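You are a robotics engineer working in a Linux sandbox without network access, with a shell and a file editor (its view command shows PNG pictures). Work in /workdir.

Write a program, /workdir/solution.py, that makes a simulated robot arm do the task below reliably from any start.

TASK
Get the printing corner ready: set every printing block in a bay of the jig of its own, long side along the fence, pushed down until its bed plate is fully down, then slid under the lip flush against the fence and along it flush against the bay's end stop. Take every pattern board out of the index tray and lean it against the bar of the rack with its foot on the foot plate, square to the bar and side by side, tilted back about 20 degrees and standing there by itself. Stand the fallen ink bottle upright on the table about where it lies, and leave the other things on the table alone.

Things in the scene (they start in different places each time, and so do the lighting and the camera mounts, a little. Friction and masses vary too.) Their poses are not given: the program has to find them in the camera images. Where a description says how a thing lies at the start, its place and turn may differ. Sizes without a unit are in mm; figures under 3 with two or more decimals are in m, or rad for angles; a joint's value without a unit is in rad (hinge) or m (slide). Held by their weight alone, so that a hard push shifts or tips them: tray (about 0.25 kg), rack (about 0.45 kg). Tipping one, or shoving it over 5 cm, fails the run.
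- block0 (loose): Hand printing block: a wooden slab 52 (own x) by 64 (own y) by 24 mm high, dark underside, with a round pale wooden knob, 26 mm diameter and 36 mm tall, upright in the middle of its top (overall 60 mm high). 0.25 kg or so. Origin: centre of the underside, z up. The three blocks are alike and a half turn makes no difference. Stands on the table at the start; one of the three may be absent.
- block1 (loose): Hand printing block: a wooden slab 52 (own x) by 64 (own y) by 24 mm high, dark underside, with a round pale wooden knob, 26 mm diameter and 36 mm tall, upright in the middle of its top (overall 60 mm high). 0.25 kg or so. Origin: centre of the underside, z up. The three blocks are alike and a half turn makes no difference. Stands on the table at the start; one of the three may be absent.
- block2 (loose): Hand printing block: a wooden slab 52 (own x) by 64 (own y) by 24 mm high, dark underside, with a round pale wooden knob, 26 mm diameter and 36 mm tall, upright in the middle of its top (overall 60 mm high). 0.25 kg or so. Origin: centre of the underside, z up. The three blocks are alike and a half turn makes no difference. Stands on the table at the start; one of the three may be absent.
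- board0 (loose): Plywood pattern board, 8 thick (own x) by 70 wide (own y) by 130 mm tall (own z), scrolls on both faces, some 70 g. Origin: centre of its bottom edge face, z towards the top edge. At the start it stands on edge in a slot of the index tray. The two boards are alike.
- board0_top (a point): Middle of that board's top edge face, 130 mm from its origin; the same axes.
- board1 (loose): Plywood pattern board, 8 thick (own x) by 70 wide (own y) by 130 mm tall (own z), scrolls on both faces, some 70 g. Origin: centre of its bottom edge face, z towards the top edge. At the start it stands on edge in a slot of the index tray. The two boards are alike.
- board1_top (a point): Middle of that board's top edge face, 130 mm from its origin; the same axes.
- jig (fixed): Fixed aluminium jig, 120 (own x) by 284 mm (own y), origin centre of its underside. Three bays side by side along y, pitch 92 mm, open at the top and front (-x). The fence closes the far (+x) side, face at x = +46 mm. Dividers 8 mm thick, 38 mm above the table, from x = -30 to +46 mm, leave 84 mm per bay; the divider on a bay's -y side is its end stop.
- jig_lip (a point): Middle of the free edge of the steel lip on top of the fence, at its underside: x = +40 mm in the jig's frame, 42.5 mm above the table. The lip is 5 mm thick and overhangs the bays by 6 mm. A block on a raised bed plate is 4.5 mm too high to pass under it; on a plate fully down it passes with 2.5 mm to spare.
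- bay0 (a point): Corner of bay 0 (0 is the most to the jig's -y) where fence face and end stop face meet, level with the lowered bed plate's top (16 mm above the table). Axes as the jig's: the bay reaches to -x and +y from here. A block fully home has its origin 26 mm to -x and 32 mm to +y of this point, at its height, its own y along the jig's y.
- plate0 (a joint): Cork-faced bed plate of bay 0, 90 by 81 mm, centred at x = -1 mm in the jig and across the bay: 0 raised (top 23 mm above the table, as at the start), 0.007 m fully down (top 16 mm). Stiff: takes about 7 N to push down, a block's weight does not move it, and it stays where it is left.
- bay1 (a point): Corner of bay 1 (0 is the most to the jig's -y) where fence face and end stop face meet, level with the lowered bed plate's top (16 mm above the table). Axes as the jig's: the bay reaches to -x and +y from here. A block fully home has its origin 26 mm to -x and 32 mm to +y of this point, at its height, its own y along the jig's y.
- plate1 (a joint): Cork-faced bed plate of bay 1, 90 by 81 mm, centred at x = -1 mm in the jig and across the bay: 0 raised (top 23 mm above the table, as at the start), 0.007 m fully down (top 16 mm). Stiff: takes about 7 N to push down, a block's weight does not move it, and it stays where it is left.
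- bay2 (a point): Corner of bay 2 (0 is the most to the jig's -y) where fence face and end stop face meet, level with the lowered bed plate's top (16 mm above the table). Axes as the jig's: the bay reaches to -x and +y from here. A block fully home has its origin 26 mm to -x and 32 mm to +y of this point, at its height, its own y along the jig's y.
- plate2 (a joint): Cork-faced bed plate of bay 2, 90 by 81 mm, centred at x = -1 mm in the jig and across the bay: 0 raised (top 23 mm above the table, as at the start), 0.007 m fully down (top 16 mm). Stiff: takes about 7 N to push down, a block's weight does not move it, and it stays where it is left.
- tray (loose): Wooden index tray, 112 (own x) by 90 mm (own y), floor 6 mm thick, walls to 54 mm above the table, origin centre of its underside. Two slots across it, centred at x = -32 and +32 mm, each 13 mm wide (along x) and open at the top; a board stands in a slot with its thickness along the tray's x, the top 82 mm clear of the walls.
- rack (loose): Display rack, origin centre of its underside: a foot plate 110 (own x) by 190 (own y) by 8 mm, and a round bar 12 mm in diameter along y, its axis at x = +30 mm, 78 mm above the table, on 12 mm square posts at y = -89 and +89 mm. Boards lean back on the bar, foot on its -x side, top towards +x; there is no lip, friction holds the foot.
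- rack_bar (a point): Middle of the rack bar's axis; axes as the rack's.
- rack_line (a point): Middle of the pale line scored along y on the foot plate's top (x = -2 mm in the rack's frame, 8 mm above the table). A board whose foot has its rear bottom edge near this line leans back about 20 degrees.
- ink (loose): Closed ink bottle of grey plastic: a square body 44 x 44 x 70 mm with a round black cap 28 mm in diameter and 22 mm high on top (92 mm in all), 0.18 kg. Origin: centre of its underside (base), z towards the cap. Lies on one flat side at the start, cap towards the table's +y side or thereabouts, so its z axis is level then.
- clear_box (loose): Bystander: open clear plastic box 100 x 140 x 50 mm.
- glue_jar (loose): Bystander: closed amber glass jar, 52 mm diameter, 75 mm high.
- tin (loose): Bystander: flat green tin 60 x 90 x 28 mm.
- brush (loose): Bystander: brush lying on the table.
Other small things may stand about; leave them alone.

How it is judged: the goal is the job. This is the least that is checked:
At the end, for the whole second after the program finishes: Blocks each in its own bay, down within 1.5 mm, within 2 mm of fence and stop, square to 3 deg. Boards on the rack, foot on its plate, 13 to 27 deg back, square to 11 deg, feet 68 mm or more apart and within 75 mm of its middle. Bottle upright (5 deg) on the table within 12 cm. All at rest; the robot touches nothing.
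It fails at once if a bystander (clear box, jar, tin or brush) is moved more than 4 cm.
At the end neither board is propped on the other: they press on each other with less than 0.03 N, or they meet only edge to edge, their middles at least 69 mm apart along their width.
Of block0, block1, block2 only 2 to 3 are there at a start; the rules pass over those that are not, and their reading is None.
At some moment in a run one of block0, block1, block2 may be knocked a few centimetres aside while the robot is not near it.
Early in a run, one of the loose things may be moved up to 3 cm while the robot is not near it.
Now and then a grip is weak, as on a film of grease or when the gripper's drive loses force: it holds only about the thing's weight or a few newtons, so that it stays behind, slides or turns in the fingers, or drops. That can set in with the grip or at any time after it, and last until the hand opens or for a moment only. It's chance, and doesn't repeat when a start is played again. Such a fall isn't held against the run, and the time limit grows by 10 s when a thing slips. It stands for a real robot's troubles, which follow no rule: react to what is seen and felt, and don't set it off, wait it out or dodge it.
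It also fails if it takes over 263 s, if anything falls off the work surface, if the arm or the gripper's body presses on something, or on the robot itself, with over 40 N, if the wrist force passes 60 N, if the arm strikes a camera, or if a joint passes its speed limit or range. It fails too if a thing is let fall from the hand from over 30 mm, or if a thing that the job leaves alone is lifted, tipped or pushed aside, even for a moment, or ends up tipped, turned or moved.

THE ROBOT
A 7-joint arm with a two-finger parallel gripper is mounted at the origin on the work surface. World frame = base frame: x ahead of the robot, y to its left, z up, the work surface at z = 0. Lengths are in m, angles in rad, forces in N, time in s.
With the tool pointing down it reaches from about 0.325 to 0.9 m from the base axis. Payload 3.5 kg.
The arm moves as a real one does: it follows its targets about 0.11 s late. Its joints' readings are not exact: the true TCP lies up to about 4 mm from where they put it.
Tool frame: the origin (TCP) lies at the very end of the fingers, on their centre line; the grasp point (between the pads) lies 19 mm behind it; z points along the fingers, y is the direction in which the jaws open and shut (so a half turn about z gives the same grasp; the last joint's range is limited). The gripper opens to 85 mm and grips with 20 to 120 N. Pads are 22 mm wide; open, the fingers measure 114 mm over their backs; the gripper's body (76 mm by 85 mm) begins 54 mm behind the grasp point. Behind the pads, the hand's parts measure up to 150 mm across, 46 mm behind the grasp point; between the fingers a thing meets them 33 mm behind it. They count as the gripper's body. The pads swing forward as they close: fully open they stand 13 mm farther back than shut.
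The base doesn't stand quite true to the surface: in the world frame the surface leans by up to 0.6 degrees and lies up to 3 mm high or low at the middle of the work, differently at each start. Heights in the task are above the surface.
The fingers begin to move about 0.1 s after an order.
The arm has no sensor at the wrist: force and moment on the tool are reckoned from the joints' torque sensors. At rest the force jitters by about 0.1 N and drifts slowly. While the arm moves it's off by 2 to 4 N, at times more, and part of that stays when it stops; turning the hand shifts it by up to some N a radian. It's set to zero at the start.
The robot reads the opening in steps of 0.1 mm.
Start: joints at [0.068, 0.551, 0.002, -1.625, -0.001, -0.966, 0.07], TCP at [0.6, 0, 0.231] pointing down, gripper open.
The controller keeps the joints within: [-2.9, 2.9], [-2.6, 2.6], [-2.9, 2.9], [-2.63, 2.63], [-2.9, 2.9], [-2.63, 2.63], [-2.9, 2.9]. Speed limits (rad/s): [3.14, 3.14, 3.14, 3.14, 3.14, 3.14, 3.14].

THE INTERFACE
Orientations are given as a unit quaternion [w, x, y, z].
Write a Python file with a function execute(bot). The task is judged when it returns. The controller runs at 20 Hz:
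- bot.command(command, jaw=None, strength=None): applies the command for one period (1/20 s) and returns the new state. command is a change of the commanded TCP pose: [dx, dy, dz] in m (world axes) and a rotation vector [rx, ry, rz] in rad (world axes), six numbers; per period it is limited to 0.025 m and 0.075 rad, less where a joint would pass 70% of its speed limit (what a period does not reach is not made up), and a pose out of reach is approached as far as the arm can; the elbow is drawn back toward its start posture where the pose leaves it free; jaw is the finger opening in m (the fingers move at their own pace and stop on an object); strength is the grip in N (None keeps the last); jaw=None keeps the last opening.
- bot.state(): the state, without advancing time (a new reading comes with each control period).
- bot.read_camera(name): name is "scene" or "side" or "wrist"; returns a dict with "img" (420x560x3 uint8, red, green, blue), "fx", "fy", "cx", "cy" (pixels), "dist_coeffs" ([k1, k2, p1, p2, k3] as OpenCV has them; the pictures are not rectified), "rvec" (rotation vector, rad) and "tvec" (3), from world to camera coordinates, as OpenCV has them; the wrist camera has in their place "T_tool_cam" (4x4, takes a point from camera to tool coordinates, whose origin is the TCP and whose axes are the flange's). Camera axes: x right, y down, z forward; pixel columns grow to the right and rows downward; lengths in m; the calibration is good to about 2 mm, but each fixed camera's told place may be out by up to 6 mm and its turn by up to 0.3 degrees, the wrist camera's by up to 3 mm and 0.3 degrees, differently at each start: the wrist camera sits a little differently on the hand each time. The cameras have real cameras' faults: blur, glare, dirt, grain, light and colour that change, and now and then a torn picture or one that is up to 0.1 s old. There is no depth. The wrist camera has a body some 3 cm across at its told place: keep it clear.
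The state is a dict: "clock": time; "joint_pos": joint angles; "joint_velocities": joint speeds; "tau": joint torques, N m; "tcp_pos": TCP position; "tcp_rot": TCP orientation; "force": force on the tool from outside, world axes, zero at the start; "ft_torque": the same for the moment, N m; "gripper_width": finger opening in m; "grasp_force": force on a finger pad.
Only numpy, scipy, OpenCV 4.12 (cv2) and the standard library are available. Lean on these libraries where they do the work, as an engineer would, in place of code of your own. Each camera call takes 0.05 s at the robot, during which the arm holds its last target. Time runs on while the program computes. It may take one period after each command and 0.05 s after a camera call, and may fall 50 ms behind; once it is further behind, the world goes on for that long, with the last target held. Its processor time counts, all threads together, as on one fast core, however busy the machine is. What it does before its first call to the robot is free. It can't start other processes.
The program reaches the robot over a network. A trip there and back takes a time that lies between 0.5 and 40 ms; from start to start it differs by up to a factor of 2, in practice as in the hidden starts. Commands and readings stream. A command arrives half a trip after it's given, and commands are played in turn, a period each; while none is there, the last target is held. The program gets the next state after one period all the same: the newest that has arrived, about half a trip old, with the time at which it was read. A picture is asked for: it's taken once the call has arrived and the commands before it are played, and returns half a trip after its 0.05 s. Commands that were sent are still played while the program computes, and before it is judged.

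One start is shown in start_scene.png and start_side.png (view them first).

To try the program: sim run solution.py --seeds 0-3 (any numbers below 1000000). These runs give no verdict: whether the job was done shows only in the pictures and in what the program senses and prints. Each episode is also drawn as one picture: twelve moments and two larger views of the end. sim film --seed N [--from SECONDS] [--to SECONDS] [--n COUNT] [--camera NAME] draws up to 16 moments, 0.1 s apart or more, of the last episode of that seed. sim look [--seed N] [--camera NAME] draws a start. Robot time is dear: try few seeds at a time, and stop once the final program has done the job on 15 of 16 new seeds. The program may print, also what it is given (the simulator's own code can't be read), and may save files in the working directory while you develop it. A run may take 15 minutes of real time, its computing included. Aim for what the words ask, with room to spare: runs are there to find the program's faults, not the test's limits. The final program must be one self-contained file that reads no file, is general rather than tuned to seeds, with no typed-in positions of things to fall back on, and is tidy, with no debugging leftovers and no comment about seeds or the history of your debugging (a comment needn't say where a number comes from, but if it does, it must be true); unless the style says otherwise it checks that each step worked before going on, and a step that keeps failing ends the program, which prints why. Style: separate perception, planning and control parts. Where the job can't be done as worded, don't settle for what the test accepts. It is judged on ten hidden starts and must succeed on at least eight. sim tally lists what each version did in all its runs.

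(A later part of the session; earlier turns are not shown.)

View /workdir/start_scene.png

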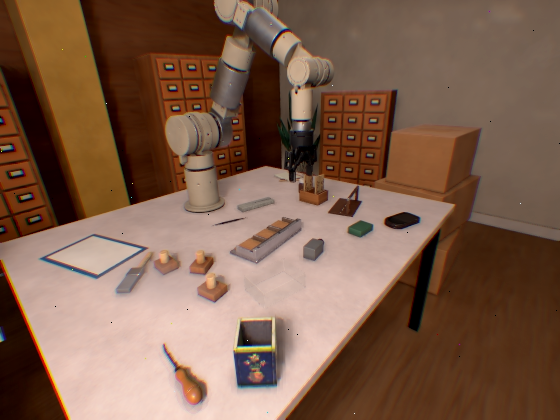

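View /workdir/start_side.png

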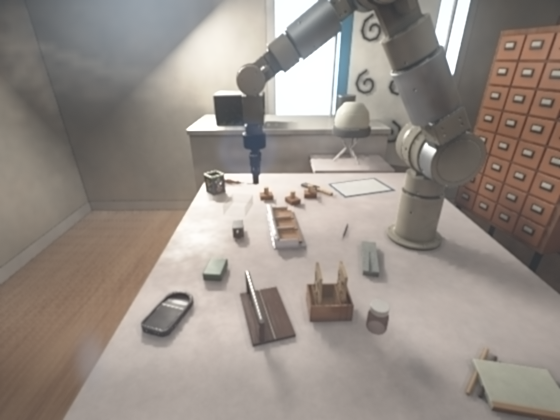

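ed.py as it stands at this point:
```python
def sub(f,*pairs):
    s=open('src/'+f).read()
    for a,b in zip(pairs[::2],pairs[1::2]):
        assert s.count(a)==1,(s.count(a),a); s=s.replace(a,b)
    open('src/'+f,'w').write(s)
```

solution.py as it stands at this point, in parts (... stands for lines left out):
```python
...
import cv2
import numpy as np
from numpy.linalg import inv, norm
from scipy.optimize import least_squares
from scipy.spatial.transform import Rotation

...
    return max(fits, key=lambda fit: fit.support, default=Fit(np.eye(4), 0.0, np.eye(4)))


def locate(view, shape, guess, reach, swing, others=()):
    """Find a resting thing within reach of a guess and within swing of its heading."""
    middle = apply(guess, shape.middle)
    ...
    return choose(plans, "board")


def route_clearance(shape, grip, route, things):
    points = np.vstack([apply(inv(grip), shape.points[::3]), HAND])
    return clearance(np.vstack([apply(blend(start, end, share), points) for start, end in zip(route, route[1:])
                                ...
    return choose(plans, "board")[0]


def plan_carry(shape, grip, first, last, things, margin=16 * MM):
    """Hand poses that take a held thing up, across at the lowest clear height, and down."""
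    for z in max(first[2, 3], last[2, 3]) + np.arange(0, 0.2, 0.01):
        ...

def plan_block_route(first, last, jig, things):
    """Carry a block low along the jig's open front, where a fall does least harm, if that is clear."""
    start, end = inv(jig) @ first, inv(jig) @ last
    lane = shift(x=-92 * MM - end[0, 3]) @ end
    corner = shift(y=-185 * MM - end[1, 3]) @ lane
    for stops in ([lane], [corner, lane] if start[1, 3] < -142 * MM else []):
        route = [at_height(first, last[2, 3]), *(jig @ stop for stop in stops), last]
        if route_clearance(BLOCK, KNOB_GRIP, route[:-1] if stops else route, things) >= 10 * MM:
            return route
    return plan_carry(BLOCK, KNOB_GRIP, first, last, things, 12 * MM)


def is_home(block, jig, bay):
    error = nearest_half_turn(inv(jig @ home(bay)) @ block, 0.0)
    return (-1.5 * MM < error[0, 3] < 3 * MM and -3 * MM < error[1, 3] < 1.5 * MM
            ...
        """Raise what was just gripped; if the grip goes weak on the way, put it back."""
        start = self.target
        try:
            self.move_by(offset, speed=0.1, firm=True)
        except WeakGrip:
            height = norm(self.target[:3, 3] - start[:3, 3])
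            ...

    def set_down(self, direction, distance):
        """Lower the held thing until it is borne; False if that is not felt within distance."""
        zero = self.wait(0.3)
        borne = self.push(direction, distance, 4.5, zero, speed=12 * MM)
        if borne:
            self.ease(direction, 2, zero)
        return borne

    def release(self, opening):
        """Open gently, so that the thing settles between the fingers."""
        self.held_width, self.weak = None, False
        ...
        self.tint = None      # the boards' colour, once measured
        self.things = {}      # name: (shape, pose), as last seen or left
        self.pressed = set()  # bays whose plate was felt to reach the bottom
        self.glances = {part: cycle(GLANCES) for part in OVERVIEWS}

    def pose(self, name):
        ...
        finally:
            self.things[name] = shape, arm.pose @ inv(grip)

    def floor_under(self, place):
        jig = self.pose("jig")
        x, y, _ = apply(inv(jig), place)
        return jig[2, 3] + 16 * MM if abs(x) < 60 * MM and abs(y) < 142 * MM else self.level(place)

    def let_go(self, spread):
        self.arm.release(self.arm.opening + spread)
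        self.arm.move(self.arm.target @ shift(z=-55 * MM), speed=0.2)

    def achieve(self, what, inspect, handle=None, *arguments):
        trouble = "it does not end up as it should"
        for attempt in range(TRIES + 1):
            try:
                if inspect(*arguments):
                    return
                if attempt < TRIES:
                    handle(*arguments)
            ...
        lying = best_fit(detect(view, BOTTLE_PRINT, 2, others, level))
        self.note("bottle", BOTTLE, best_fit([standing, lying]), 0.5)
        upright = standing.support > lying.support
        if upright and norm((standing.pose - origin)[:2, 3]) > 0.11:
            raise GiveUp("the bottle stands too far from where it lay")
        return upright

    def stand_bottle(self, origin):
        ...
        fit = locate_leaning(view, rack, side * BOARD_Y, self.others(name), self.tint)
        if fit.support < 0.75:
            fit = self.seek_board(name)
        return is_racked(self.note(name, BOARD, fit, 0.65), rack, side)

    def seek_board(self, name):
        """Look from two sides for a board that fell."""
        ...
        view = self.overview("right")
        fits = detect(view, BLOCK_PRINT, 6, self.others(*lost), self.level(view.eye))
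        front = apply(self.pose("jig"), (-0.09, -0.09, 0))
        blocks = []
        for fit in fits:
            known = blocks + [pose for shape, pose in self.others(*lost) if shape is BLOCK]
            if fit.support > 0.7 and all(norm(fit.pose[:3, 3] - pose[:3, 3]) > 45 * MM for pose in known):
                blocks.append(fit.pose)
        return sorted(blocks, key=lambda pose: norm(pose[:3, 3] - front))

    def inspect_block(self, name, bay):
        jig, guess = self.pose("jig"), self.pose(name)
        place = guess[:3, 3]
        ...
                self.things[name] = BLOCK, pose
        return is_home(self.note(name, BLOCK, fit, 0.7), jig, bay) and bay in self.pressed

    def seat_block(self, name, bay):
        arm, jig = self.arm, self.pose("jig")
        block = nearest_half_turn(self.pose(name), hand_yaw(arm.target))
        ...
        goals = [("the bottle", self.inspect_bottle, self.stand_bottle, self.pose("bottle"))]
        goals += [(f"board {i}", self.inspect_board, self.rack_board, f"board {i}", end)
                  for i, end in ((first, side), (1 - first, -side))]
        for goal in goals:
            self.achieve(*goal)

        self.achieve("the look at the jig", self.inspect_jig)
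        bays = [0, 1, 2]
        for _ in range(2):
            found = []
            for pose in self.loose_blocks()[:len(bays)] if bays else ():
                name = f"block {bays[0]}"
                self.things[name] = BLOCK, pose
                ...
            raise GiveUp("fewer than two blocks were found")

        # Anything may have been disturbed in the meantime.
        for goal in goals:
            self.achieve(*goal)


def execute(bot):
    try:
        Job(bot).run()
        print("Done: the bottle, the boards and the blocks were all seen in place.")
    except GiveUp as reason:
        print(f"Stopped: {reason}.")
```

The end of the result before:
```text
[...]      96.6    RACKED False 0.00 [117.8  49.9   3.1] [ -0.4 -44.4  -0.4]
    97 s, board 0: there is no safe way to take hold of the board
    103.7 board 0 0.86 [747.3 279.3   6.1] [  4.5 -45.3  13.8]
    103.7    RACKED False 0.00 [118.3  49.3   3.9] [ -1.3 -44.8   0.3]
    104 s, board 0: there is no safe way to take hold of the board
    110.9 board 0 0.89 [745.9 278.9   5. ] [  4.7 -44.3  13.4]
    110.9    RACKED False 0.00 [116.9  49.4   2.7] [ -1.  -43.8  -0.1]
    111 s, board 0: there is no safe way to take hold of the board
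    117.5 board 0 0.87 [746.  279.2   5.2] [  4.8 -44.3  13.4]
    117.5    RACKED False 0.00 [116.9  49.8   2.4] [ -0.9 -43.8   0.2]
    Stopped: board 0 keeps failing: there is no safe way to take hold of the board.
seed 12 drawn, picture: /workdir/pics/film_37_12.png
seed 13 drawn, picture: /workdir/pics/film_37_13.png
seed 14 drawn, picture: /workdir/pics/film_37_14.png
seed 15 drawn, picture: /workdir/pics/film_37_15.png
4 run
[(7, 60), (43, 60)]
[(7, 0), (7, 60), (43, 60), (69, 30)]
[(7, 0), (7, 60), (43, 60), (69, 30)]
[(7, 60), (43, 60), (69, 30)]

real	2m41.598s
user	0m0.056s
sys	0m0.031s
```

```bash
cd /workdir; python3 - <<'E'
from ed import sub
s=open('src/d_ctrl.py').read()
a=s.index('        zero = self.wait(0.3)\n        borne');b=s.index('    def release')
s=s[:a]+'''        end = self.target[:3, 3] + distance * direction

        def left():
            return (end - self.target[:3, 3]) @ direction

        zero = self.wait(0.3)
        while self.push(direction, left(), 4.5, zero, speed=12 * MM):
            # Well before the end, a force counts as contact only if it rises further.
            if left() < 13 * MM or self.push(direction, 3 * MM, 9, zero, speed=5 * MM):
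                self.ease(direction, 2, zero)
                return True
            zero = self.wait(0.15)
        return False

'''+s[b:]
open('src/d_ctrl.py','w').write(s)
sub('d_ctrl.py','speed=0.1, firm=True)','speed=0.1, limit=40, firm=True)','LAG = 0.1\n','LAG = 0.1  # s by which the arm follows its target\n')
s=open('src/c_plan.py').read()
s=s[:s.index('def is_home')]+'''def off_home(block, jig, bay):
    """A block's offsets x, y, z, heading and tilt from home in a bay."""
    error = nearest_half_turn(inv(jig @ home(bay)) @ block, 0.0)
    return *error[:3, 3], heading(error[:3, 0]), tilt(error[:3, 2])


def is_home(block, jig, bay):
    x, y, z, skew, _ = off_home(block, jig, bay)
    return -1.5 * MM < x < 3 * MM and -3 * MM < y < 1.5 * MM and abs(z) < 3 * MM and abs(skew) < 2 * DEG


def is_in_bay(block, jig, bay):
    x, y, z, skew, slope = off_home(block, jig, bay)
    return (-40 * MM < x < 3 * MM and -3 * MM < y < 23 * MM and -3 * MM < z < 10 * MM
            and abs(skew) < 25 * DEG and slope < 3 * DEG)


def on_rack_as(board, rack):
    """A board's foot position y, z, its lean and its skew, in the rack's frame."""
    there = inv(rack) @ board
    return *there[1:3, 3], np.arctan2(there[0, 2], there[2, 2]), wrap(heading(there[:3, 1]) - np.pi / 2, np.pi)


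def is_racked(board, rack, side):
    y, z, lean, skew = on_rack_as(board, rack)
    return (37 * MM < side * y < 60 * MM and abs(z - 9 * MM) < 5 * MM
            and abs(lean - 20 * DEG) < 3.5 * DEG and abs(skew) < 5 * DEG)


'''
open('src/c_plan.py','w').write(s)
sub('c_plan.py','''    for stops in ([lane], [corner, lane] if start[1, 3] < -142 * MM else []):''','''    for stops in ([lane], [corner, lane]):''','route[:-1] if stops else route','route[:-1]',
'    start, end = inv(jig) @ first, inv(jig) @ last\n','    end = inv(jig) @ last\n')
s=open('src/e_job.py').read()
a=s.index('    def inspect_block');b=s.index('    def seat_block')
s=s[:a]+'''    def find_on_jig(self, name, bay):
        """Returns the view, the block's fit, and the jig as the same view shows it."""
        jig, guess = self.pose("jig"), self.pose(name)
        view = self.look(pointing_down(*(guess[:2, 3] - 55 * MM * jig[:2, 0]), 0.16, heading(jig[:3, 0])))
        frame = locate(view, JIG_FRAME, jig, 2 * MM, 0, self.others("jig"))
        jig = frame.pose if frame.support > 0.7 else jig
        flat = shift(*guess[:2, 3], apply(jig, (0, BAY_Y[bay] * MM, 0))[2]) @ turn(z=heading(guess[:3, 0]))
        fit = best_fit(locate(view, BLOCK, shift(z=plate * MM) @ flat, 20 * MM, 15 * DEG, self.others(name))
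                       for plate in ((16,) if bay in self.pressed else (16, 19.5, 23)))
        return view, fit, jig

    def find_on_table(self, name):
        """Returns the view and the block's fit. Its neighbours are located anew too, in case of a knock."""
        guess = nearest_half_turn(self.pose(name), -15 * DEG)
        view = self.look(pointing_down(*guess[:2, 3], 0.17, heading(guess[:3, 0])) @ shift(x=-20 * MM))
        fits = detect(view, BLOCK_PRINT, 3, [self.things["jig"]], self.level(guess[:3, 3]))
        fits = distinct([fit for fit in fits if fit.support > 0.7])
        names = [other for other, (shape, _) in self.things.items() if shape is BLOCK]
        moves = np.array([[norm((fit.pose - self.pose(other))[:2, 3]) for fit in fits] for other in names])
        own = best_fit([])
        for i, j in zip(*linear_sum_assignment(np.minimum(moves, 0.1))):
            if moves[i, j] < 0.1:
                self.things[names[i]] = BLOCK, fits[j].pose
                own = fits[j] if names[i] == name else own
        return view, own

    def inspect_block(self, name, bay):
        jig, guess = self.pose("jig"), self.pose(name)
        if self.over_jig(guess[:3, 3]):
            view, fit, jig = self.find_on_jig(name, bay)
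        else:
            view, fit = self.find_on_table(name)
        if fit.support < 0.65:
            views = [view, self.look(shift(z=20 * MM) @ self.arm.target @ shift(y=70 * MM))]
            fit = locate_fallen_block(views, at_height(guess, self.level(guess[:3, 3])), self.others(name))
        if fit.support < 0.65 and (strays := self.loose_blocks(name)):
            self.things[name] = BLOCK, strays[0]
        block = self.note(name, BLOCK, fit, 0.65)
        x, y, _, skew, _ = off_home(block, jig, bay)
        self.findings[name] = (f"{-x / MM:.1f} mm from the fence, {y / MM:.1f} mm from the stop, "
                               f"skew {skew / DEG:.1f} deg")
        return is_home(block, jig, bay) and bay in self.pressed

'''+s[b:]
open('src/e_job.py','w').write(s)
sub('b_perc.py','def locate(view','''def distinct(fits):
    """Drop each fit that is at the place of an earlier one."""
    return [fit for i, fit in enumerate(fits)
            if all(norm((fit.pose - earlier.pose)[:3, 3]) > 45 * MM for earlier in fits[:i])]


def locate(view''')
sub('a_head.py','import least_squares','import least_squares, linear_sum_assignment')
sub('e_job.py','''        blocks = []
        for fit in fits:
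            known = blocks + [pose for shape, pose in self.others(*lost) if shape is BLOCK]
            if fit.support > 0.7 and all(norm(fit.pose[:3, 3] - pose[:3, 3]) > 45 * MM for pose in known):
                blocks.append(fit.pose)
''','''        blocks = [fit.pose for fit in distinct(fits) if fit.support > 0.7 and not self.over_jig(fit.pose[:3, 3])]
''',
'''    def floor_under(self, place):
        jig = self.pose("jig")
        x, y, _ = apply(inv(jig), place)
        return jig[2, 3] + 16 * MM if abs(x) < 60 * MM and abs(y) < 142 * MM else self.level(place)
''','''    def over_jig(self, place):
        x, y, _ = apply(inv(self.pose("jig")), place)
        return abs(x) < 60 * MM and abs(y) < 142 * MM

    def floor_under(self, place):
        return self.level(place) + (16 * MM if self.over_jig(place) else 0.0)
''',
'''        self.glances =''','''        self.findings = {}    # name: how it was last measured to lie
        self.glances =''',
'''        if upright and norm((standing.pose - origin)[:2, 3]) > 0.11:
            raise GiveUp("the bottle stands too far from where it lay")
''','''        away = norm((standing.pose - origin)[:2, 3])
        if upright and away > 0.12:
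            raise GiveUp("the bottle stands too far from where it lay")
        self.findings["bottle"] = f"upright, {away / MM:.0f} mm from where its base lay" if upright else "lying"
''',
'''        return is_racked(self.note(name, BOARD, fit, 0.65), rack, side)
''','''        board = self.note(name, BOARD, fit, 0.65)
        y, _, lean, skew = on_rack_as(board, rack)
        self.findings[name] = f"lean {lean / DEG:.1f} deg, skew {skew / DEG:.1f} deg, {y / MM:.0f} mm along the rack"
        return is_racked(board, rack, side)
''',
'''        for goal in goals:
            self.achieve(*goal)


''','''        for goal in goals:
            if self.arm.state["clock"] > LAST_CALL:
                print(f"No time left for a second look at {goal[0]}.")
            else:
                self.achieve(*goal)


''','TRIES = 6\n','TRIES = 6\nLAST_CALL = 235.0  # s; later than this, nothing could be redone in time\n',
'''    try:
        Job(bot).run()''','''    job = Job(bot)
    try:
        job.run()''','''        print(f"Stopped: {reason}.")
''','''        print(f"Stopped: {reason}.")
    for name, finding in job.findings.items():
        print(f"  {name}: {finding}")
''',
'''*arguments):
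        trouble =''','''*arguments):
        """Alternate inspecting and handling until the inspection is satisfied."""
        trouble =''')
E
cat src/[a-e]_*.py > solution.py; awk 'length>120{print FILENAME":"FNR}' solution.py; wc -l solution.py; sed -n '/^# -* control/,$p' solution.py; time sim run solution.py --seeds 100-103
```

```text
solution.py:1150
1348 solution.py
# ------------------------------------------------------------------- control

PERIOD = 0.05
LAG = 0.1  # s by which the arm follows its target
OPEN = 0.085
STIFFNESS = 10e3  # N/m, roughly, of the arm pushing down through a held thing


class Arm:
    def __init__(self, bot):
        self.bot = bot
        self.state = bot.state()
        self.target = self.pose
        self.jaw, self.strength = OPEN, 40.0
        self.held_width = None  # the opening at which the present grip closed
        self.weak = False       # the present grip has lost its force at some time

    @property
    def pose(self):
        pose = shift(*self.state["tcp_pos"])
        pose[:3, :3] = Rotation.from_quat(self.state["tcp_rot"], scalar_first=True).as_matrix()
        return pose

    @property
    def opening(self):
        return self.state["gripper_width"]

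    def step(self, target):
        change = np.r_[target[:3, 3] - self.target[:3, 3], rotation_to(self.target, target)]
        self.state = self.bot.command(change, jaw=self.jaw, strength=self.strength)
        self.target = target
        if self.held_width is not None:
            self.weak |= self.state["grasp_force"] < 0.5 * self.strength
            if self.opening < self.held_width - 4 * MM:
                self.held_width = None
                raise StepFailed("it slipped out of the fingers")

    def insist_on_grip(self):
        if self.weak:
            raise WeakGrip("the grip went weak")

    def wait(self, seconds):
        """Hold still; returns the force over the last periods."""
        forces = []
        for _ in range(round(seconds / PERIOD)):
            self.step(self.target)
            forces.append(self.state["force"])
        return np.mean(forces[-3:], axis=0)

    def settle(self):
        """Come to rest in free space and take the pose reached as the commanded one."""
        places = []
        for _ in range(30):
            self.step(self.target)
            places.append(apply(self.pose, (0, 0, 0.1)))
            if len(places) >= 5 and np.ptp(places[-4:], axis=0).max() < 0.4 * MM:
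                break
        self.target = self.pose

    def move(self, goal, speed=0.35, limit=25.0, firm=False):
        """Move smoothly to a pose; stops and backs off if the force changes by more than limit.

        With firm, a weak grip ends the move too.
        """
        start, before = self.target, self.state["force"]
        distance = norm(goal[:3, 3] - start[:3, 3])
        angle = 10 * norm(rotation_to(start, blend(start, goal, 0.1)))
        if distance < 0.1 * MM and angle < 0.05 * DEG:
            return
        cruise = int(np.ceil(max(distance / speed, angle / 1.2) / PERIOD))
        ramp = np.hanning(12 if distance > 20 * MM or angle > 5 * DEG else 7)[1:-1]
        shares = np.cumsum(np.convolve(np.ones(cruise), ramp))
        for share in shares / shares[-1]:
            free = self.pose
            self.step(blend(start, goal, share))
            if norm(self.state["force"] - before) > limit:
                stopped = self.target
                for back in (0.5, 1.0):
                    self.step(blend(stopped, free, back))
                raise StepFailed("the hand met something on its way")
            if firm:
                self.insist_on_grip()

    def move_by(self, offset, **options):
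        self.move(shift(*offset) @ self.target, **options)

    def travel(self, goal):
        """Take the empty hand to a pose, passing over everything on the table."""
        if self.target[2, 3] < TRAVEL_HEIGHT - 25 * MM:
            self.move(at_height(self.target, TRAVEL_HEIGHT))
        self.jaw = OPEN
        self.move(goal)
        self.settle()

    def push(self, direction, distance, force, zero, speed=7 * MM, firm=False):
        """Creep along direction until force resists; False if nothing does within distance."""
        start = self.target[:3, 3]
        while (self.target[:3, 3] - start) @ direction < distance:
            self.step(shift(*direction * speed * PERIOD) @ self.target)
            load = zero - self.state["force"]
            if load @ direction > force:
                # The arm lags its target: take back what it has not yet travelled.
                self.step(shift(*-direction * speed * LAG) @ self.target)
                if load @ direction > force + 4 or (zero - self.wait(0.1)) @ direction > 0.75 * force:
                    return True
            if norm(load) > 40:
                self.move_by(-2 * MM * direction, limit=np.inf)
                raise StepFailed("it jammed")
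            if firm:
                self.insist_on_grip()
        return False

    def ease(self, direction, force, zero):
        """Back off from a push along direction until no more than force is left."""
        for _ in range(4):
            excess = (zero - self.wait(0.1)) @ direction - force
            if excess < 0:
                break
            self.step(shift(*-direction * (excess / STIFFNESS + 0.1 * MM)) @ self.target)
            self.wait(0.1)

    def wait_for_fingers(self):
        openings = []
        while len(openings) < 30 and (len(openings) < 6 or np.ptp(openings[-3:]) > 0.25 * MM):
            self.step(self.target)
            openings.append(self.opening)

    def grip(self, width, strength):
        self.jaw, self.strength = max(width - 12 * MM, 0.0), strength
        self.wait_for_fingers()
        if abs(self.opening - width) > 4 * MM:
            raise StepFailed(f"the fingers closed to {self.opening / MM:.1f} mm, not {width / MM:.0f} mm")
        self.held_width = self.opening

    def lift(self, offset):
        """Raise what was just gripped; if the grip goes weak on the way, put it back."""
        start = self.target
        try:
            self.move_by(offset, speed=0.1, limit=40, firm=True)
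        except WeakGrip:
            height = norm(self.target[:3, 3] - start[:3, 3])
            self.set_down(-offset / norm(offset), height)
            self.held_width = None
            raise

    def set_down(self, direction, distance):
        """Lower the held thing until it is borne; False if that is not felt within distance."""
        end = self.target[:3, 3] + distance * direction

        def left():
            return (end - self.target[:3, 3]) @ direction

        zero = self.wait(0.3)
        while self.push(direction, left(), 4.5, zero, speed=12 * MM):
            # Well before the end, a force counts as contact only if it rises further.
            if left() < 13 * MM or self.push(direction, 3 * MM, 9, zero, speed=5 * MM):
                self.ease(direction, 2, zero)
                return True
            zero = self.wait(0.15)
        return False

    def release(self, opening):
        """Open gently, so that the thing settles between the fingers."""
        self.held_width, self.weak = None, False
        for jaw in self.opening + np.arange(1, 7) * MM:
            self.jaw = min(jaw, OPEN)
            self.step(self.target)
        self.jaw = min(opening, OPEN)
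        self.wait_for_fingers()


# ----------------------------------------------------------------------- job

TRIES = 6
LAST_CALL = 235.0  # s; later than this, nothing could be redone in time
SLOTS = {f"board {i}": x for i, x in enumerate(SLOT_X)}


class Job:
    """Each goal is a loop: look at the thing, and handle it if it is not yet as it should be."""

    def __init__(self, bot):
        self.bot, self.arm = bot, Arm(bot)
        self.mount = None     # the camera's place on the hand, once measured
        self.tint = None      # the boards' colour, once measured
        self.things = {}      # name: (shape, pose), as last seen or left
        self.pressed = set()  # bays whose plate was felt to reach the bottom
        self.findings = {}    # name: how it was last measured to lie
        self.glances = {part: cycle(GLANCES) for part in OVERVIEWS}

    def pose(self, name):
        return self.things[name][1]

    def others(self, *names):
        return [thing for name, thing in self.things.items() if name not in names]

    def level(self, place):
        """Height of the table at a place, from those of the jig and the rack."""
        (y0, z0), (y1, z1) = self.pose("jig")[1:3, 3], self.pose("rack")[1:3, 3]
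        return z0 + (place[1] - y0) * np.clip((z1 - z0) / (y1 - y0), -0.3 * DEG, 0.3 * DEG)

    def look(self, pose=None):
        if pose is not None:
            self.arm.travel(pose)
        shot = self.bot.read_camera("wrist")
        self.arm.wait(PERIOD)
        mount = np.array(shot["T_tool_cam"]) if self.mount is None else self.mount
        return View(shot, self.arm.pose, mount, self.arm.opening)

    def overview(self, part):
        return self.look(next(self.glances[part]) @ OVERVIEWS[part])

    def note(self, name, shape, fit, least):
        if fit.support < least:
            raise StepFailed(f"cannot find {name} (edge support {fit.support:.2f})")
        self.things[name] = shape, fit.pose
        return fit.pose

    def relocate(self, name, view, least):
        """Locate a thing that may have been moved a few centimetres."""
        shape, pose = self.things[name]
        return self.note(name, shape, locate(view, shape, pose, 36 * MM, 20 * DEG, self.others(name)), least)

    @contextmanager
    def holding(self, name, grip, width, strength):
        """Grip a thing, and keep track of where it leaves the hand, however that comes about."""
        arm, shape = self.arm, self.things[name][0]
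        arm.grip(width, strength)
        try:
            yield
        except StepFailed:
            if arm.held_width is not None:
                points = np.vstack([apply(inv(grip), shape.points), HAND + 5 * MM * UP])
                lowest = apply(arm.target, points)[:, 2].min()
                arm.set_down(-UP, lowest - self.floor_under(arm.target[:3, 3]))
            raise
        finally:
            self.things[name] = shape, arm.pose @ inv(grip)

    def over_jig(self, place):
        x, y, _ = apply(inv(self.pose("jig")), place)
        return abs(x) < 60 * MM and abs(y) < 142 * MM

    def floor_under(self, place):
        return self.level(place) + (16 * MM if self.over_jig(place) else 0.0)

    def let_go(self, spread):
        self.arm.release(self.arm.opening + spread)
        self.arm.move(self.arm.target @ shift(z=-55 * MM), speed=0.2)

    def achieve(self, what, inspect, handle=None, *arguments):
        """Alternate inspecting and handling until the inspection is satisfied."""
        trouble = "it does not end up as it should"
        for attempt in range(TRIES + 1):
            try:
                if inspect(*arguments):
                    return
                if attempt < TRIES:
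                    handle(*arguments)
            except StepFailed as failure:
                trouble = failure
                print(f"{self.arm.state['clock']:.0f} s, {what}: {failure}")
                if self.arm.jaw < OPEN:
                    self.let_go(20 * MM)
        raise GiveUp(f"{what} keeps failing: {trouble}")

    # The scene

    def survey(self):
        self.things.clear()
        middle = self.overview("middle")
        facing_robot = [fit for fit in detect(middle, JIG_PRINT, 2) if fit.pose[0, 0] > 0]
        self.note("jig", JIG, best_fit(facing_robot), 0.6)
        left = self.overview("left")
        self.note("rack", RACK, best_fit(detect(left, RACK_PRINT, 3, self.others())), 0.65)
        self.note("tray", FULL_TRAY, best_fit(detect(left, TRAY_PRINT, 2, self.others())), 0.55)
        self.things["tray"] = FULL_TRAY, nearest_half_turn(self.pose("tray"), 0.0)
        self.note("bottle", BOTTLE, best_fit(detect(middle, BOTTLE_PRINT, 5, self.others())), 0.6)
        return True

    def calibrate(self):
        """Measure the camera's place on the hand from three turned views of the rack."""
        rack = self.pose("rack")
        views = [self.look(pointing_down(*rack[:2, 3], 0.2, yaw)) for yaw in (-90 * DEG, 0, 90 * DEG)]
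        rack = locate(views[1], RACK, rack, 36 * MM, 15 * DEG).pose
        fit = refine(views, RACK, rack, 2 * resting_slack(RACK, rack), self.others("rack"),
                     mount_slack=np.repeat([2 * MM, 0.2 * DEG], 3), reaches=(14, 12, 9, 6, 4, 3, 2, 2))
        self.note("rack", RACK, fit, 0.75)
        self.mount = fit.mount
        return True

    # The bottle

    def inspect_bottle(self, origin):
        place = apply(self.pose("bottle"), BOTTLE.middle)
        level = self.level(place)
        view = self.look(pointing_down(place[0], place[1] - 15 * MM, 0.19, np.pi / 2))
        others = self.others("bottle")
        standing = locate(view, BOTTLE, shift(*place[:2], level), 40 * MM, 45 * DEG, others)
        lying = best_fit(detect(view, BOTTLE_PRINT, 2, others, level))
        self.note("bottle", BOTTLE, best_fit([standing, lying]), 0.5)
        upright = standing.support > lying.support
        away = norm((standing.pose - origin)[:2, 3])
        if upright and away > 0.12:
            raise GiveUp("the bottle stands too far from where it lay")
        self.findings["bottle"] = f"upright, {away / MM:.0f} mm from where its base lay" if upright else "lying"
        return upright

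    def stand_bottle(self, origin):
        arm, bottle = self.arm, self.pose("bottle")
        grip, standing = plan_righting(bottle, origin, self.others("bottle"))
        arm.jaw = 66 * MM
        arm.move(shift(z=0.12) @ bottle @ grip)
        arm.settle()
        arm.move(shift(z=40 * MM) @ bottle @ grip)
        arm.move(bottle @ grip, speed=0.06, limit=12)
        with self.holding("bottle", grip, 44 * MM, 60):
            arm.lift(25 * MM * UP)
            arm.move(shift(z=18 * MM) @ standing @ grip, firm=True)
            arm.set_down(-UP, 26 * MM)
        self.let_go(26 * MM)

    # The boards

    def find_in_slots(self, names):
        """Look for boards in their own slots of the tray; True if all are there."""
        shape, tray = self.things["tray"]
        view = self.look(looking_at(tray[:3, 3], 0.2, heading(tray[:3, 1])))
        tray = self.relocate("tray", view, 0.55)
        others = [(TRAY, tray), *self.others("tray", *names)]
        if shape is FULL_TRAY:
            self.tint = plywood_tint(view, tray)
        fits = [locate_in_tray(view, tray, SLOTS[name] * MM + span(2 * MM, MM), 6 * DEG, others, self.tint)
                for name in names]
        if min(fit.support for fit in fits) < 0.65:
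            return False
        self.things["tray"] = TRAY, tray
        self.things.update({name: (BOARD, fit.pose) for name, fit in zip(names, fits)})
        return True

    def inspect_board(self, name, side):
        if name not in self.things:
            if not self.find_in_slots(SLOTS):
                raise StepFailed("cannot find the boards in the tray")
            return False
        x, y, _ = apply(inv(self.pose("tray")), self.pose(name)[:3, 3]) / MM
        if abs(x - SLOTS[name]) < 12 and abs(y) < 15 and self.find_in_slots([name]):
            return False
        view = self.look(self.pose("rack") @ looking_at((-25 * MM, 0), 0.26, np.pi / 2))
        rack = self.relocate("rack", view, 0.6)
        fit = locate_leaning(view, rack, side * BOARD_Y, self.others(name), self.tint)
        if fit.support < 0.75:
            fit = self.seek_board(name)
        board = self.note(name, BOARD, fit, 0.65)
        y, _, lean, skew = on_rack_as(board, rack)
        self.findings[name] = f"lean {lean / DEG:.1f} deg, skew {skew / DEG:.1f} deg, {y / MM:.0f} mm along the rack"
        return is_racked(board, rack, side)

    def seek_board(self, name):
        """Look from two sides for a board that fell."""
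        place = apply(self.pose(name), BOARD.middle)
        views = [self.look(looking_at(place + offset, 0.38, np.pi / 2)) for offset in ((0.06, 0.05, 0), (-0.04, -0.05, 0))]
        others, places = self.others(name), span(48 * MM, 2 * MM)
        fit = locate_fallen_board(views, self.level(place), others, self.tint)
        if fit.support > 0.85:
            return fit
        return best_fit([fit, locate_in_tray(views[1], self.pose("tray"), places, 42 * DEG, others, self.tint)])

    def rack_board(self, name, side):
        arm, board = self.arm, self.pose(name)
        # The board is set down just short of the bar and tips onto it as the fingers open.
        on_rack = leaning(side * BOARD_Y, LEAN) @ turn(y=-1 * DEG)
        board, grip, width = plan_board_grip(board, self.pose("rack") @ on_rack, self.others(name),
                                             self.level(board[:3, 3]))
        pick, by_edges = board @ grip, width > 8 * MM
        extraction = plan_extraction(board, self.others(name))
        ready = shift(*45 * MM * (UP if by_edges else -pick[:3, 2])) @ pick
        arm.jaw = 80 * MM if by_edges else 32 * MM
        arm.move(at_height(ready, max(ready[2, 3], TRAVEL_HEIGHT - 15 * MM)))
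        arm.settle()
        arm.move(ready)
        if by_edges:
            on_rack = leaning(side * (BOARD_Y + 6 * MM), PARKING_LEAN)
            self.feel_for_edges(pick)
        else:
            arm.move(pick, speed=0.07, limit=10)
        with self.holding(name, grip, width, 25 if by_edges else 60):
            arm.lift(extraction)
            hover = shift(-10 * MM, 0, 0) @ on_rack @ shift(z=36 * MM)
            for pose in plan_carry(BOARD, grip, arm.target, self.pose("rack") @ hover @ grip, self.others(name)):
                arm.move(pose, speed=0.25)
            arm.settle()
            self.things[name] = BOARD, arm.pose @ inv(grip)
            with suppress(StepFailed):  # the held board may hide the rack
                self.relocate("rack", self.look(), 0.8)
            placed = self.pose("rack") @ on_rack
            arm.move(placed @ shift(z=33 * MM) @ grip, speed=0.03, limit=12)
            arm.set_down(-placed[:3, 2], 40 * MM)
        self.let_go(8 * MM if by_edges else 20 * MM)

    def feel_for_edges(self, pick):
        """Bring the fingertips down beside a lying board, to close just clear of what it lies on."""
        arm = self.arm
        arm.move(shift(z=7 * MM) @ pick, speed=0.05, limit=10)
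        zero = arm.wait(0.3)
        if arm.push(-UP, 14 * MM, 4, zero, speed=4 * MM):
            arm.move(at_height(arm.target, arm.pose[2, 3] + pad_setback(80 * MM) - pad_setback(70 * MM) + MM),
                     limit=np.inf)

    # The blocks

    def inspect_jig(self):
        jig = self.pose("jig")
        view = self.look(jig @ pointing_down(-25 * MM, 0, 0.2, 0))
        self.note("jig", JIG_FRAME, locate(view, JIG, jig, 10 * MM, 2 * DEG, self.others("jig")), 0.6)
        return True

    def loose_blocks(self, *lost):
        """Blocks on the table that are not accounted for, the nearest to the jig's front first."""
        view = self.overview("right")
        fits = detect(view, BLOCK_PRINT, 6, self.others(*lost), self.level(view.eye))
        front = apply(self.pose("jig"), (-0.09, -0.09, 0))
        blocks = [fit.pose for fit in distinct(fits) if fit.support > 0.7 and not self.over_jig(fit.pose[:3, 3])]
        return sorted(blocks, key=lambda pose: norm(pose[:3, 3] - front))

    def find_on_jig(self, name, bay):
        """Returns the view, the block's fit, and the jig as the same view shows it."""
        jig, guess = self.pose("jig"), self.pose(name)
        view = self.look(pointing_down(*(guess[:2, 3] - 55 * MM * jig[:2, 0]), 0.16, heading(jig[:3, 0])))
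        frame = locate(view, JIG_FRAME, jig, 2 * MM, 0, self.others("jig"))
        jig = frame.pose if frame.support > 0.7 else jig
        flat = shift(*guess[:2, 3], apply(jig, (0, BAY_Y[bay] * MM, 0))[2]) @ turn(z=heading(guess[:3, 0]))
        fit = best_fit(locate(view, BLOCK, shift(z=plate * MM) @ flat, 20 * MM, 15 * DEG, self.others(name))
                       for plate in ((16,) if bay in self.pressed else (16, 19.5, 23)))
        return view, fit, jig

    def find_on_table(self, name):
        """Returns the view and the block's fit. Its neighbours are located anew too, in case of a knock."""
        guess = nearest_half_turn(self.pose(name), -15 * DEG)
        view = self.look(pointing_down(*guess[:2, 3], 0.17, heading(guess[:3, 0])) @ shift(x=-20 * MM))
        fits = detect(view, BLOCK_PRINT, 3, [self.things["jig"]], self.level(guess[:3, 3]))
        fits = distinct([fit for fit in fits if fit.support > 0.7])
        names = [other for other, (shape, _) in self.things.items() if shape is BLOCK]
        moves = np.array([[norm((fit.pose - self.pose(other))[:2, 3]) for fit in fits] for other in names])
        own = best_fit([])
        for i, j in zip(*linear_sum_assignment(np.minimum(moves, 0.1))):
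            if moves[i, j] < 0.1:
                self.things[names[i]] = BLOCK, fits[j].pose
                own = fits[j] if names[i] == name else own
        return view, own

    def inspect_block(self, name, bay):
        jig, guess = self.pose("jig"), self.pose(name)
        if self.over_jig(guess[:3, 3]):
            view, fit, jig = self.find_on_jig(name, bay)
        else:
            view, fit = self.find_on_table(name)
        if fit.support < 0.65:
            views = [view, self.look(shift(z=20 * MM) @ self.arm.target @ shift(y=70 * MM))]
            fit = locate_fallen_block(views, at_height(guess, self.level(guess[:3, 3])), self.others(name))
        if fit.support < 0.65 and (strays := self.loose_blocks(name)):
            self.things[name] = BLOCK, strays[0]
        block = self.note(name, BLOCK, fit, 0.65)
        x, y, _, skew, _ = off_home(block, jig, bay)
        self.findings[name] = (f"{-x / MM:.1f} mm from the fence, {y / MM:.1f} mm from the stop, "
                               f"skew {skew / DEG:.1f} deg")
        return is_home(block, jig, bay) and bay in self.pressed

    def seat_block(self, name, bay):
        arm, jig = self.arm, self.pose("jig")
        block = nearest_half_turn(self.pose(name), hand_yaw(arm.target))
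        if not reachable(block @ KNOB_GRIP):
            block = nearest_half_turn(block, heading(block[:3, 3]))
        entry = jig @ home(bay) @ shift(-12 * MM, 9 * MM) @ KNOB_GRIP
        arm.jaw = 48 * MM
        arm.move(block @ shift(z=42 * MM) @ KNOB_GRIP)
        arm.move(block @ KNOB_GRIP, speed=0.07, limit=12)
        with self.holding(name, KNOB_GRIP, 26 * MM, 70):
            if is_in_bay(block, jig, bay):
                arm.move_by(1.2 * MM * UP)
                arm.move(at_height(entry, arm.target[2, 3]), speed=0.02, firm=True)
                arm.move_by(4 * MM * UP)
            else:
                route = plan_block_route(arm.target, shift(z=30 * MM) @ entry, jig, self.others(name))
                arm.lift(route[0][:3, 3] - arm.target[:3, 3])
                for pose in route[1:]:
                    arm.move(pose, speed=0.25)
            self.drive_home(bay)
        self.let_go(20 * MM)

    def drive_home(self, bay):
        """Press the held block down, then slide it to the fence and along it to the end stop."""
        arm, jig = self.arm, self.pose("jig")
        to_fence, to_stop, down = jig[:3, 0], -jig[:3, 1], -jig[:3, 2]

        def short_of_home(direction):
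            return ((jig @ home(bay) @ KNOB_GRIP)[:3, 3] - arm.target[:3, 3]) @ direction

        def push_home(direction, force, left, beyond, what):
            if not arm.push(direction, short_of_home(direction) + beyond, force, zero, firm=True):
                raise StepFailed(f"{what} was not felt")
            arm.ease(direction, left, zero)

        zero = arm.wait(0.4)
        arm.push(down, short_of_home(down) - 5 * MM, 4.5, zero, speed=14 * MM)
        push_home(down, 17, 2, 16 * MM, "the bottom of the plate's travel")
        arm.move_by(-0.3 * MM * down)
        push_home(to_fence, 7, 3, 7 * MM, "the fence")
        if short_of_home(to_fence) > 4.5 * MM:
            raise StepFailed("the block stopped at the lip")
        self.pressed.add(bay)
        push_home(to_stop, 9, 3, 7 * MM, "the end stop")
        push_home(to_fence, 7, 4, 7 * MM, "the fence")

    # The whole

    def run(self):
        self.achieve("the survey", self.survey)
        self.achieve("the camera calibration", self.calibrate)
        # The board nearer to the rack goes first, to the rack's end farther from the tray.
        rack, tray = self.pose("rack"), self.pose("tray")
        first = int(apply(inv(tray), rack[:3, 3])[0] > 0)
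        side = -1 if apply(inv(rack), tray[:3, 3])[1] > 0 else 1
        goals = [("the bottle", self.inspect_bottle, self.stand_bottle, self.pose("bottle"))]
        goals += [(f"board {i}", self.inspect_board, self.rack_board, f"board {i}", end)
                  for i, end in ((first, side), (1 - first, -side))]
        for goal in goals:
            self.achieve(*goal)

        self.achieve("the look at the jig", self.inspect_jig)
        bays = [0, 1, 2]
        for _ in range(2):
            found = []
            for pose in self.loose_blocks()[:len(bays)] if bays else ():
                name = f"block {bays[0]}"
                self.things[name] = BLOCK, pose
                found.append((name, self.inspect_block, self.seat_block, name, bays.pop(0)))
            for goal in found:
                self.achieve(*goal)
            goals += found
        if len(bays) > 1:
            raise GiveUp("fewer than two blocks were found")

        # Anything may have been disturbed in the meantime.
        for goal in goals:
            if self.arm.state["clock"] > LAST_CALL:
                print(f"No time left for a second look at {goal[0]}.")
            else:
                self.achieve(*goal)


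def execute(bot):
    job = Job(bot)
    try:
        job.run()
        print("Done: the bottle, the boards and the blocks were all seen in place.")
    except GiveUp as reason:
        print(f"Stopped: {reason}.")
    for name, finding in job.findings.items():
        print(f"  {name}: {finding}")
seed 100: ran (156.44 s, 10.37 s of it while the program computed)
  peaks (forces smoothed over 0.04 s; joint_speed as a share of its limit): {'wrist_N': 22.27, 'joint_speed': 0.5}
  printed:
    Done: the bottle, the boards and the blocks were all seen in place.
      bottle: upright, 67 mm from where its base lay
      board 1: lean 18.7 deg, skew -0.2 deg, -45 mm along the rack
      board 0: lean 18.9 deg, skew -0.1 deg, 43 mm along the rack
      block 0: -0.1 mm from the fence, 0.3 mm from the stop, skew -0.3 deg
      block 1: -0.3 mm from the fence, 0.3 mm from the stop, skew -0.4 deg
      block 2: -0.0 mm from the fence, 0.4 mm from the stop, skew -0.6 deg
seed 101: ran (161.78 s, 10.82 s of it while the program computed)
  peaks (forces smoothed over 0.04 s; joint_speed as a share of its limit): {'wrist_N': 22.42, 'joint_speed': 0.54}
  printed:
    39 s, board 1: the grip went weak
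    96 s, block 0: the fence was not felt
    127 s, block 1: the grip went weak
    Done: the bottle, the boards and the blocks were all seen in place.
      bottle: upright, 65 mm from where its base lay
      board 1: lean 18.6 deg, skew 0.1 deg, 43 mm along the rack
      board 0: lean 18.5 deg, skew 0.1 deg, -45 mm along the rack
      block 0: 0.1 mm from the fence, 0.4 mm from the stop, skew -0.2 deg
      block 1: 0.1 mm from the fence, 0.3 mm from the stop, skew -0.4 deg
seed 102: ran (137.83 s, 9.75 s of it while the program computed)
  peaks (forces smoothed over 0.04 s; joint_speed as a share of its limit): {'wrist_N': 22.79, 'joint_speed': 0.49}
  printed:
    Done: the bottle, the boards and the blocks were all seen in place.
      bottle: upright, 45 mm from where its base lay
      board 1: lean 18.9 deg, skew -0.0 deg, -44 mm along the rack
      board 0: lean 18.6 deg, skew -0.0 deg, 42 mm along the rack
      block 0: -0.2 mm from the fence, -0.2 mm from the stop, skew -0.2 deg
      block 1: -0.1 mm from the fence, -0.3 mm from the stop, skew -0.1 deg
seed 103: ran (183.08 s, 12.61 s of it while the program computed)
  peaks (forces smoothed over 0.04 s; joint_speed as a share of its limit): {'wrist_N': 19.44, 'joint_speed': 0.46}
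  printed:
    22 s, the bottle: the grip went weak
    49 s, board 1: the grip went weak
    73 s, board 0: the grip went weak
    Done: the bottle, the boards and the blocks were all seen in place.
      bottle: upright, 66 mm from where its base lay
      board 1: lean 18.3 deg, skew 0.1 deg, -46 mm along the rack
      board 0: lean 18.4 deg, skew 0.2 deg, 43 mm along the rack
      block 0: -0.3 mm from the fence, -0.5 mm from the stop, skew -0.7 deg
      block 1: 0.1 mm from the fence, 0.5 mm from the stop, skew -0.2 deg
      block 2: 0.8 mm from the fence, 0.5 mm from the stop, skew -0.1 deg
seed 100 drawn, picture: /workdir/pics/film_41_100.png
seed 101 drawn, picture: /workdir/pics/film_41_101.png
seed 102 drawn, picture: /workdir/pics/film_41_102.png
seed 103 drawn, picture: /workdir/pics/film_41_103.png
4 run

real	3m45.892s
user	0m0.030s
sys	0m0.014s
```

View /workdir/pics/film_41_103.png

```bash
cd /workdir; python3 - <<'E'
from ed import sub
sub('c_plan.py','def route_clearance(','SAGGING_BOARD = Shape(box(-4, 4, -35, 35, -18, 130))  # with room for sliding down in the fingers\n\n\ndef route_clearance(',
'things, margin=16 * MM):','things, margin):','last, things, 12 * MM)','last, things, 22 * MM)')
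sub('e_job.py','''            hover = shift(-10 * MM, 0, 0) @ on_rack @ shift(z=36 * MM)
            for pose in plan_carry(BOARD, grip, arm.target, self.pose("rack") @ hover @ grip, self.others(name)):''',
'''            hover = self.pose("rack") @ shift(x=-10 * MM) @ on_rack @ shift(z=36 * MM) @ grip
            for pose in plan_carry(SAGGING_BOARD, grip, arm.target, hover, self.others(name), 12 * MM):''',
'''        views = [self.look(looking_at(place + offset, 0.38, np.pi / 2)) for offset in ((0.06, 0.05, 0), (-0.04, -0.05, 0))]''',
'''        views = [self.look(looking_at(place + offset, 0.38, np.pi / 2))
                 for offset in ((0.06, 0.05, 0), (-0.04, -0.05, 0))]''')
E
cat src/[a-e]_*.py > solution.py; time sim run solution.py --seeds 200-207 | tee final1.txt
```

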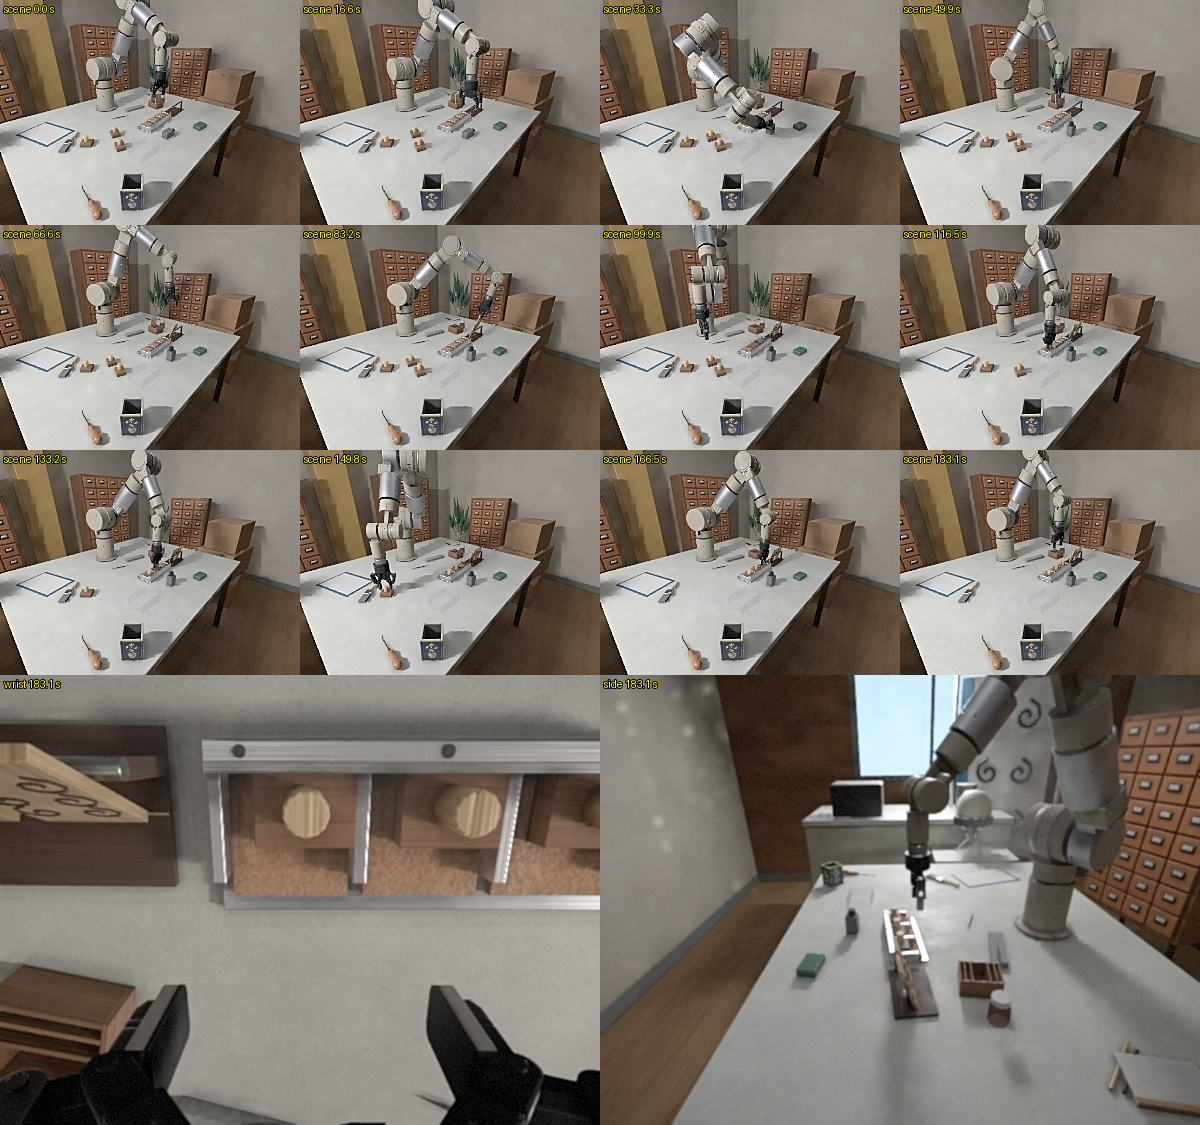

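```text
seed 200: ran (130.1 s, 10.37 s of it while the program computed)
  peaks (forces smoothed over 0.04 s; joint_speed as a share of its limit): {'wrist_N': 22.42, 'joint_speed': 0.42}
  printed:
    Done: the bottle, the boards and the blocks were all seen in place.
      bottle: upright, 59 mm from where its base lay
      board 1: lean 18.6 deg, skew 0.0 deg, -46 mm along the rack
      board 0: lean 18.8 deg, skew 0.2 deg, 42 mm along the rack
      block 0: 0.3 mm from the fence, 0.2 mm from the stop, skew -0.1 deg
      block 1: 0.3 mm from the fence, 0.2 mm from the stop, skew -0.0 deg
seed 201: ran (135.53 s, 10.1 s of it while the program computed)
  peaks (forces smoothed over 0.04 s; joint_speed as a share of its limit): {'wrist_N': 22.69, 'joint_speed': 0.46}
  printed:
    Done: the bottle, the boards and the blocks were all seen in place.
      bottle: upright, 47 mm from where its base lay
      board 1: lean 19.1 deg, skew 0.3 deg, 42 mm along the rack
      board 0: lean 18.7 deg, skew 0.0 deg, -46 mm along the rack
      block 0: -0.4 mm from the fence, -0.0 mm from the stop, skew -0.0 deg
      block 1: 0.2 mm from the fence, 0.1 mm from the stop, skew -0.1 deg
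seed 202: ran (134.46 s, 10.35 s of it while the program computed)
  peaks (forces smoothed over 0.04 s; joint_speed as a share of its limit): {'wrist_N': 20.69, 'joint_speed': 0.47}
  printed:
    Done: the bottle, the boards and the blocks were all seen in place.
      bottle: upright, 62 mm from where its base lay
      board 1: lean 18.2 deg, skew 0.2 deg, 43 mm along the rack
      board 0: lean 18.0 deg, skew -0.1 deg, -44 mm along the rack
      block 0: -0.1 mm from the fence, 0.1 mm from the stop, skew -0.3 deg
      block 1: 0.2 mm from the fence, 0.4 mm from the stop, skew -0.2 deg
seed 203: ran (175.92 s, 10.46 s of it while the program computed)
  peaks (forces smoothed over 0.04 s; joint_speed as a share of its limit): {'wrist_N': 40.44, 'joint_speed': 0.4}
  printed:
    38 s, board 1: the grip went weak
    90 s, block 0: the grip went weak
    98 s, block 0: the grip went weak
    Done: the bottle, the boards and the blocks were all seen in place.
      bottle: upright, 61 mm from where its base lay
      board 1: lean 18.4 deg, skew 0.2 deg, -45 mm along the rack
      board 0: lean 19.1 deg, skew 0.1 deg, 42 mm along the rack
      block 0: 0.0 mm from the fence, -0.5 mm from the stop, skew -0.2 deg
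      block 1: 0.1 mm from the fence, 0.3 mm from the stop, skew -0.0 deg
      block 2: 0.3 mm from the fence, 0.4 mm from the stop, skew -0.3 deg
seed 204: ran (146.35 s, 10.68 s of it while the program computed)
  peaks (forces smoothed over 0.04 s; joint_speed as a share of its limit): {'wrist_N': 21.12, 'joint_speed': 0.37}
  printed:
    77 s, block 0: the grip went weak
    84 s, block 0: the grip went weak
    Done: the bottle, the boards and the blocks were all seen in place.
      bottle: upright, 61 mm from where its base lay
      board 1: lean 18.6 deg, skew -0.1 deg, -45 mm along the rack
      board 0: lean 18.7 deg, skew 0.2 deg, 43 mm along the rack
      block 0: -0.4 mm from the fence, 0.1 mm from the stop, skew -0.4 deg
      block 1: 0.3 mm from the fence, 0.0 mm from the stop, skew -0.1 deg
seed 205: ran (137.84 s, 10.33 s of it while the program computed)
  peaks (forces smoothed over 0.04 s; joint_speed as a share of its limit): {'wrist_N': 19.01, 'joint_speed': 0.41}
  printed:
    Done: the bottle, the boards and the blocks were all seen in place.
      bottle: upright, 66 mm from where its base lay
      board 1: lean 18.8 deg, skew 0.3 deg, 44 mm along the rack
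      board 0: lean 18.4 deg, skew 0.0 deg, -44 mm along the rack
      block 0: 0.1 mm from the fence, 0.4 mm from the stop, skew -0.5 deg
      block 1: -0.2 mm from the fence, 0.6 mm from the stop, skew -0.9 deg
seed 206: ran (170.6 s, 10.31 s of it while the program computed)
  peaks (forces smoothed over 0.04 s; joint_speed as a share of its limit): {'wrist_N': 21.28, 'joint_speed': 0.44}
  printed:
    112 s, block 1: the fence was not felt
    Done: the bottle, the boards and the blocks were all seen in place.
      bottle: upright, 63 mm from where its base lay
      board 1: lean 18.1 deg, skew -0.3 deg, -44 mm along the rack
      board 0: lean 18.3 deg, skew 0.1 deg, 43 mm along the rack
      block 0: 0.2 mm from the fence, 0.3 mm from the stop, skew -0.1 deg
      block 1: -0.0 mm from the fence, 0.3 mm from the stop, skew -0.3 deg
      block 2: -0.4 mm from the fence, 0.5 mm from the stop, skew -0.3 deg
seed 207: ran (160.55 s, 10.67 s of it while the program computed)
  peaks (forces smoothed over 0.04 s; joint_speed as a share of its limit): {'wrist_N': 25.13, 'joint_speed': 0.43}
  printed:
    55 s, board 0: the grip went weak
    Done: the bottle, the boards and the blocks were all seen in place.
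      bottle: upright, 65 mm from where its base lay
      board 1: lean 19.4 deg, skew 0.1 deg, -46 mm along the rack
      board 0: lean 19.0 deg, skew 0.0 deg, 43 mm along the rack
      block 0: -0.7 mm from the fence, 0.2 mm from the stop, skew -0.1 deg
      block 1: -0.6 mm from the fence, 0.3 mm from the stop, skew -0.1 deg
      block 2: -0.4 mm from the fence, 0.3 mm from the stop, skew -0.4 deg
seed 200 drawn, picture: /workdir/pics/film_49_200.png
seed 201 drawn, picture: /workdir/pics/film_49_201.png
seed 202 drawn, picture: /workdir/pics/film_49_202.png
seed 203 drawn, picture: /workdir/pics/film_49_203.png
seed 204 drawn, picture: /workdir/pics/film_49_204.png
seed 205 drawn, picture: /workdir/pics/film_49_205.png
seed 206 drawn, picture: /workdir/pics/film_49_206.png
seed 207 drawn, picture: /workdir/pics/film_49_207.png
8 run

real	6m33.607s
user	0m0.040s
sys	0m0.011s
```

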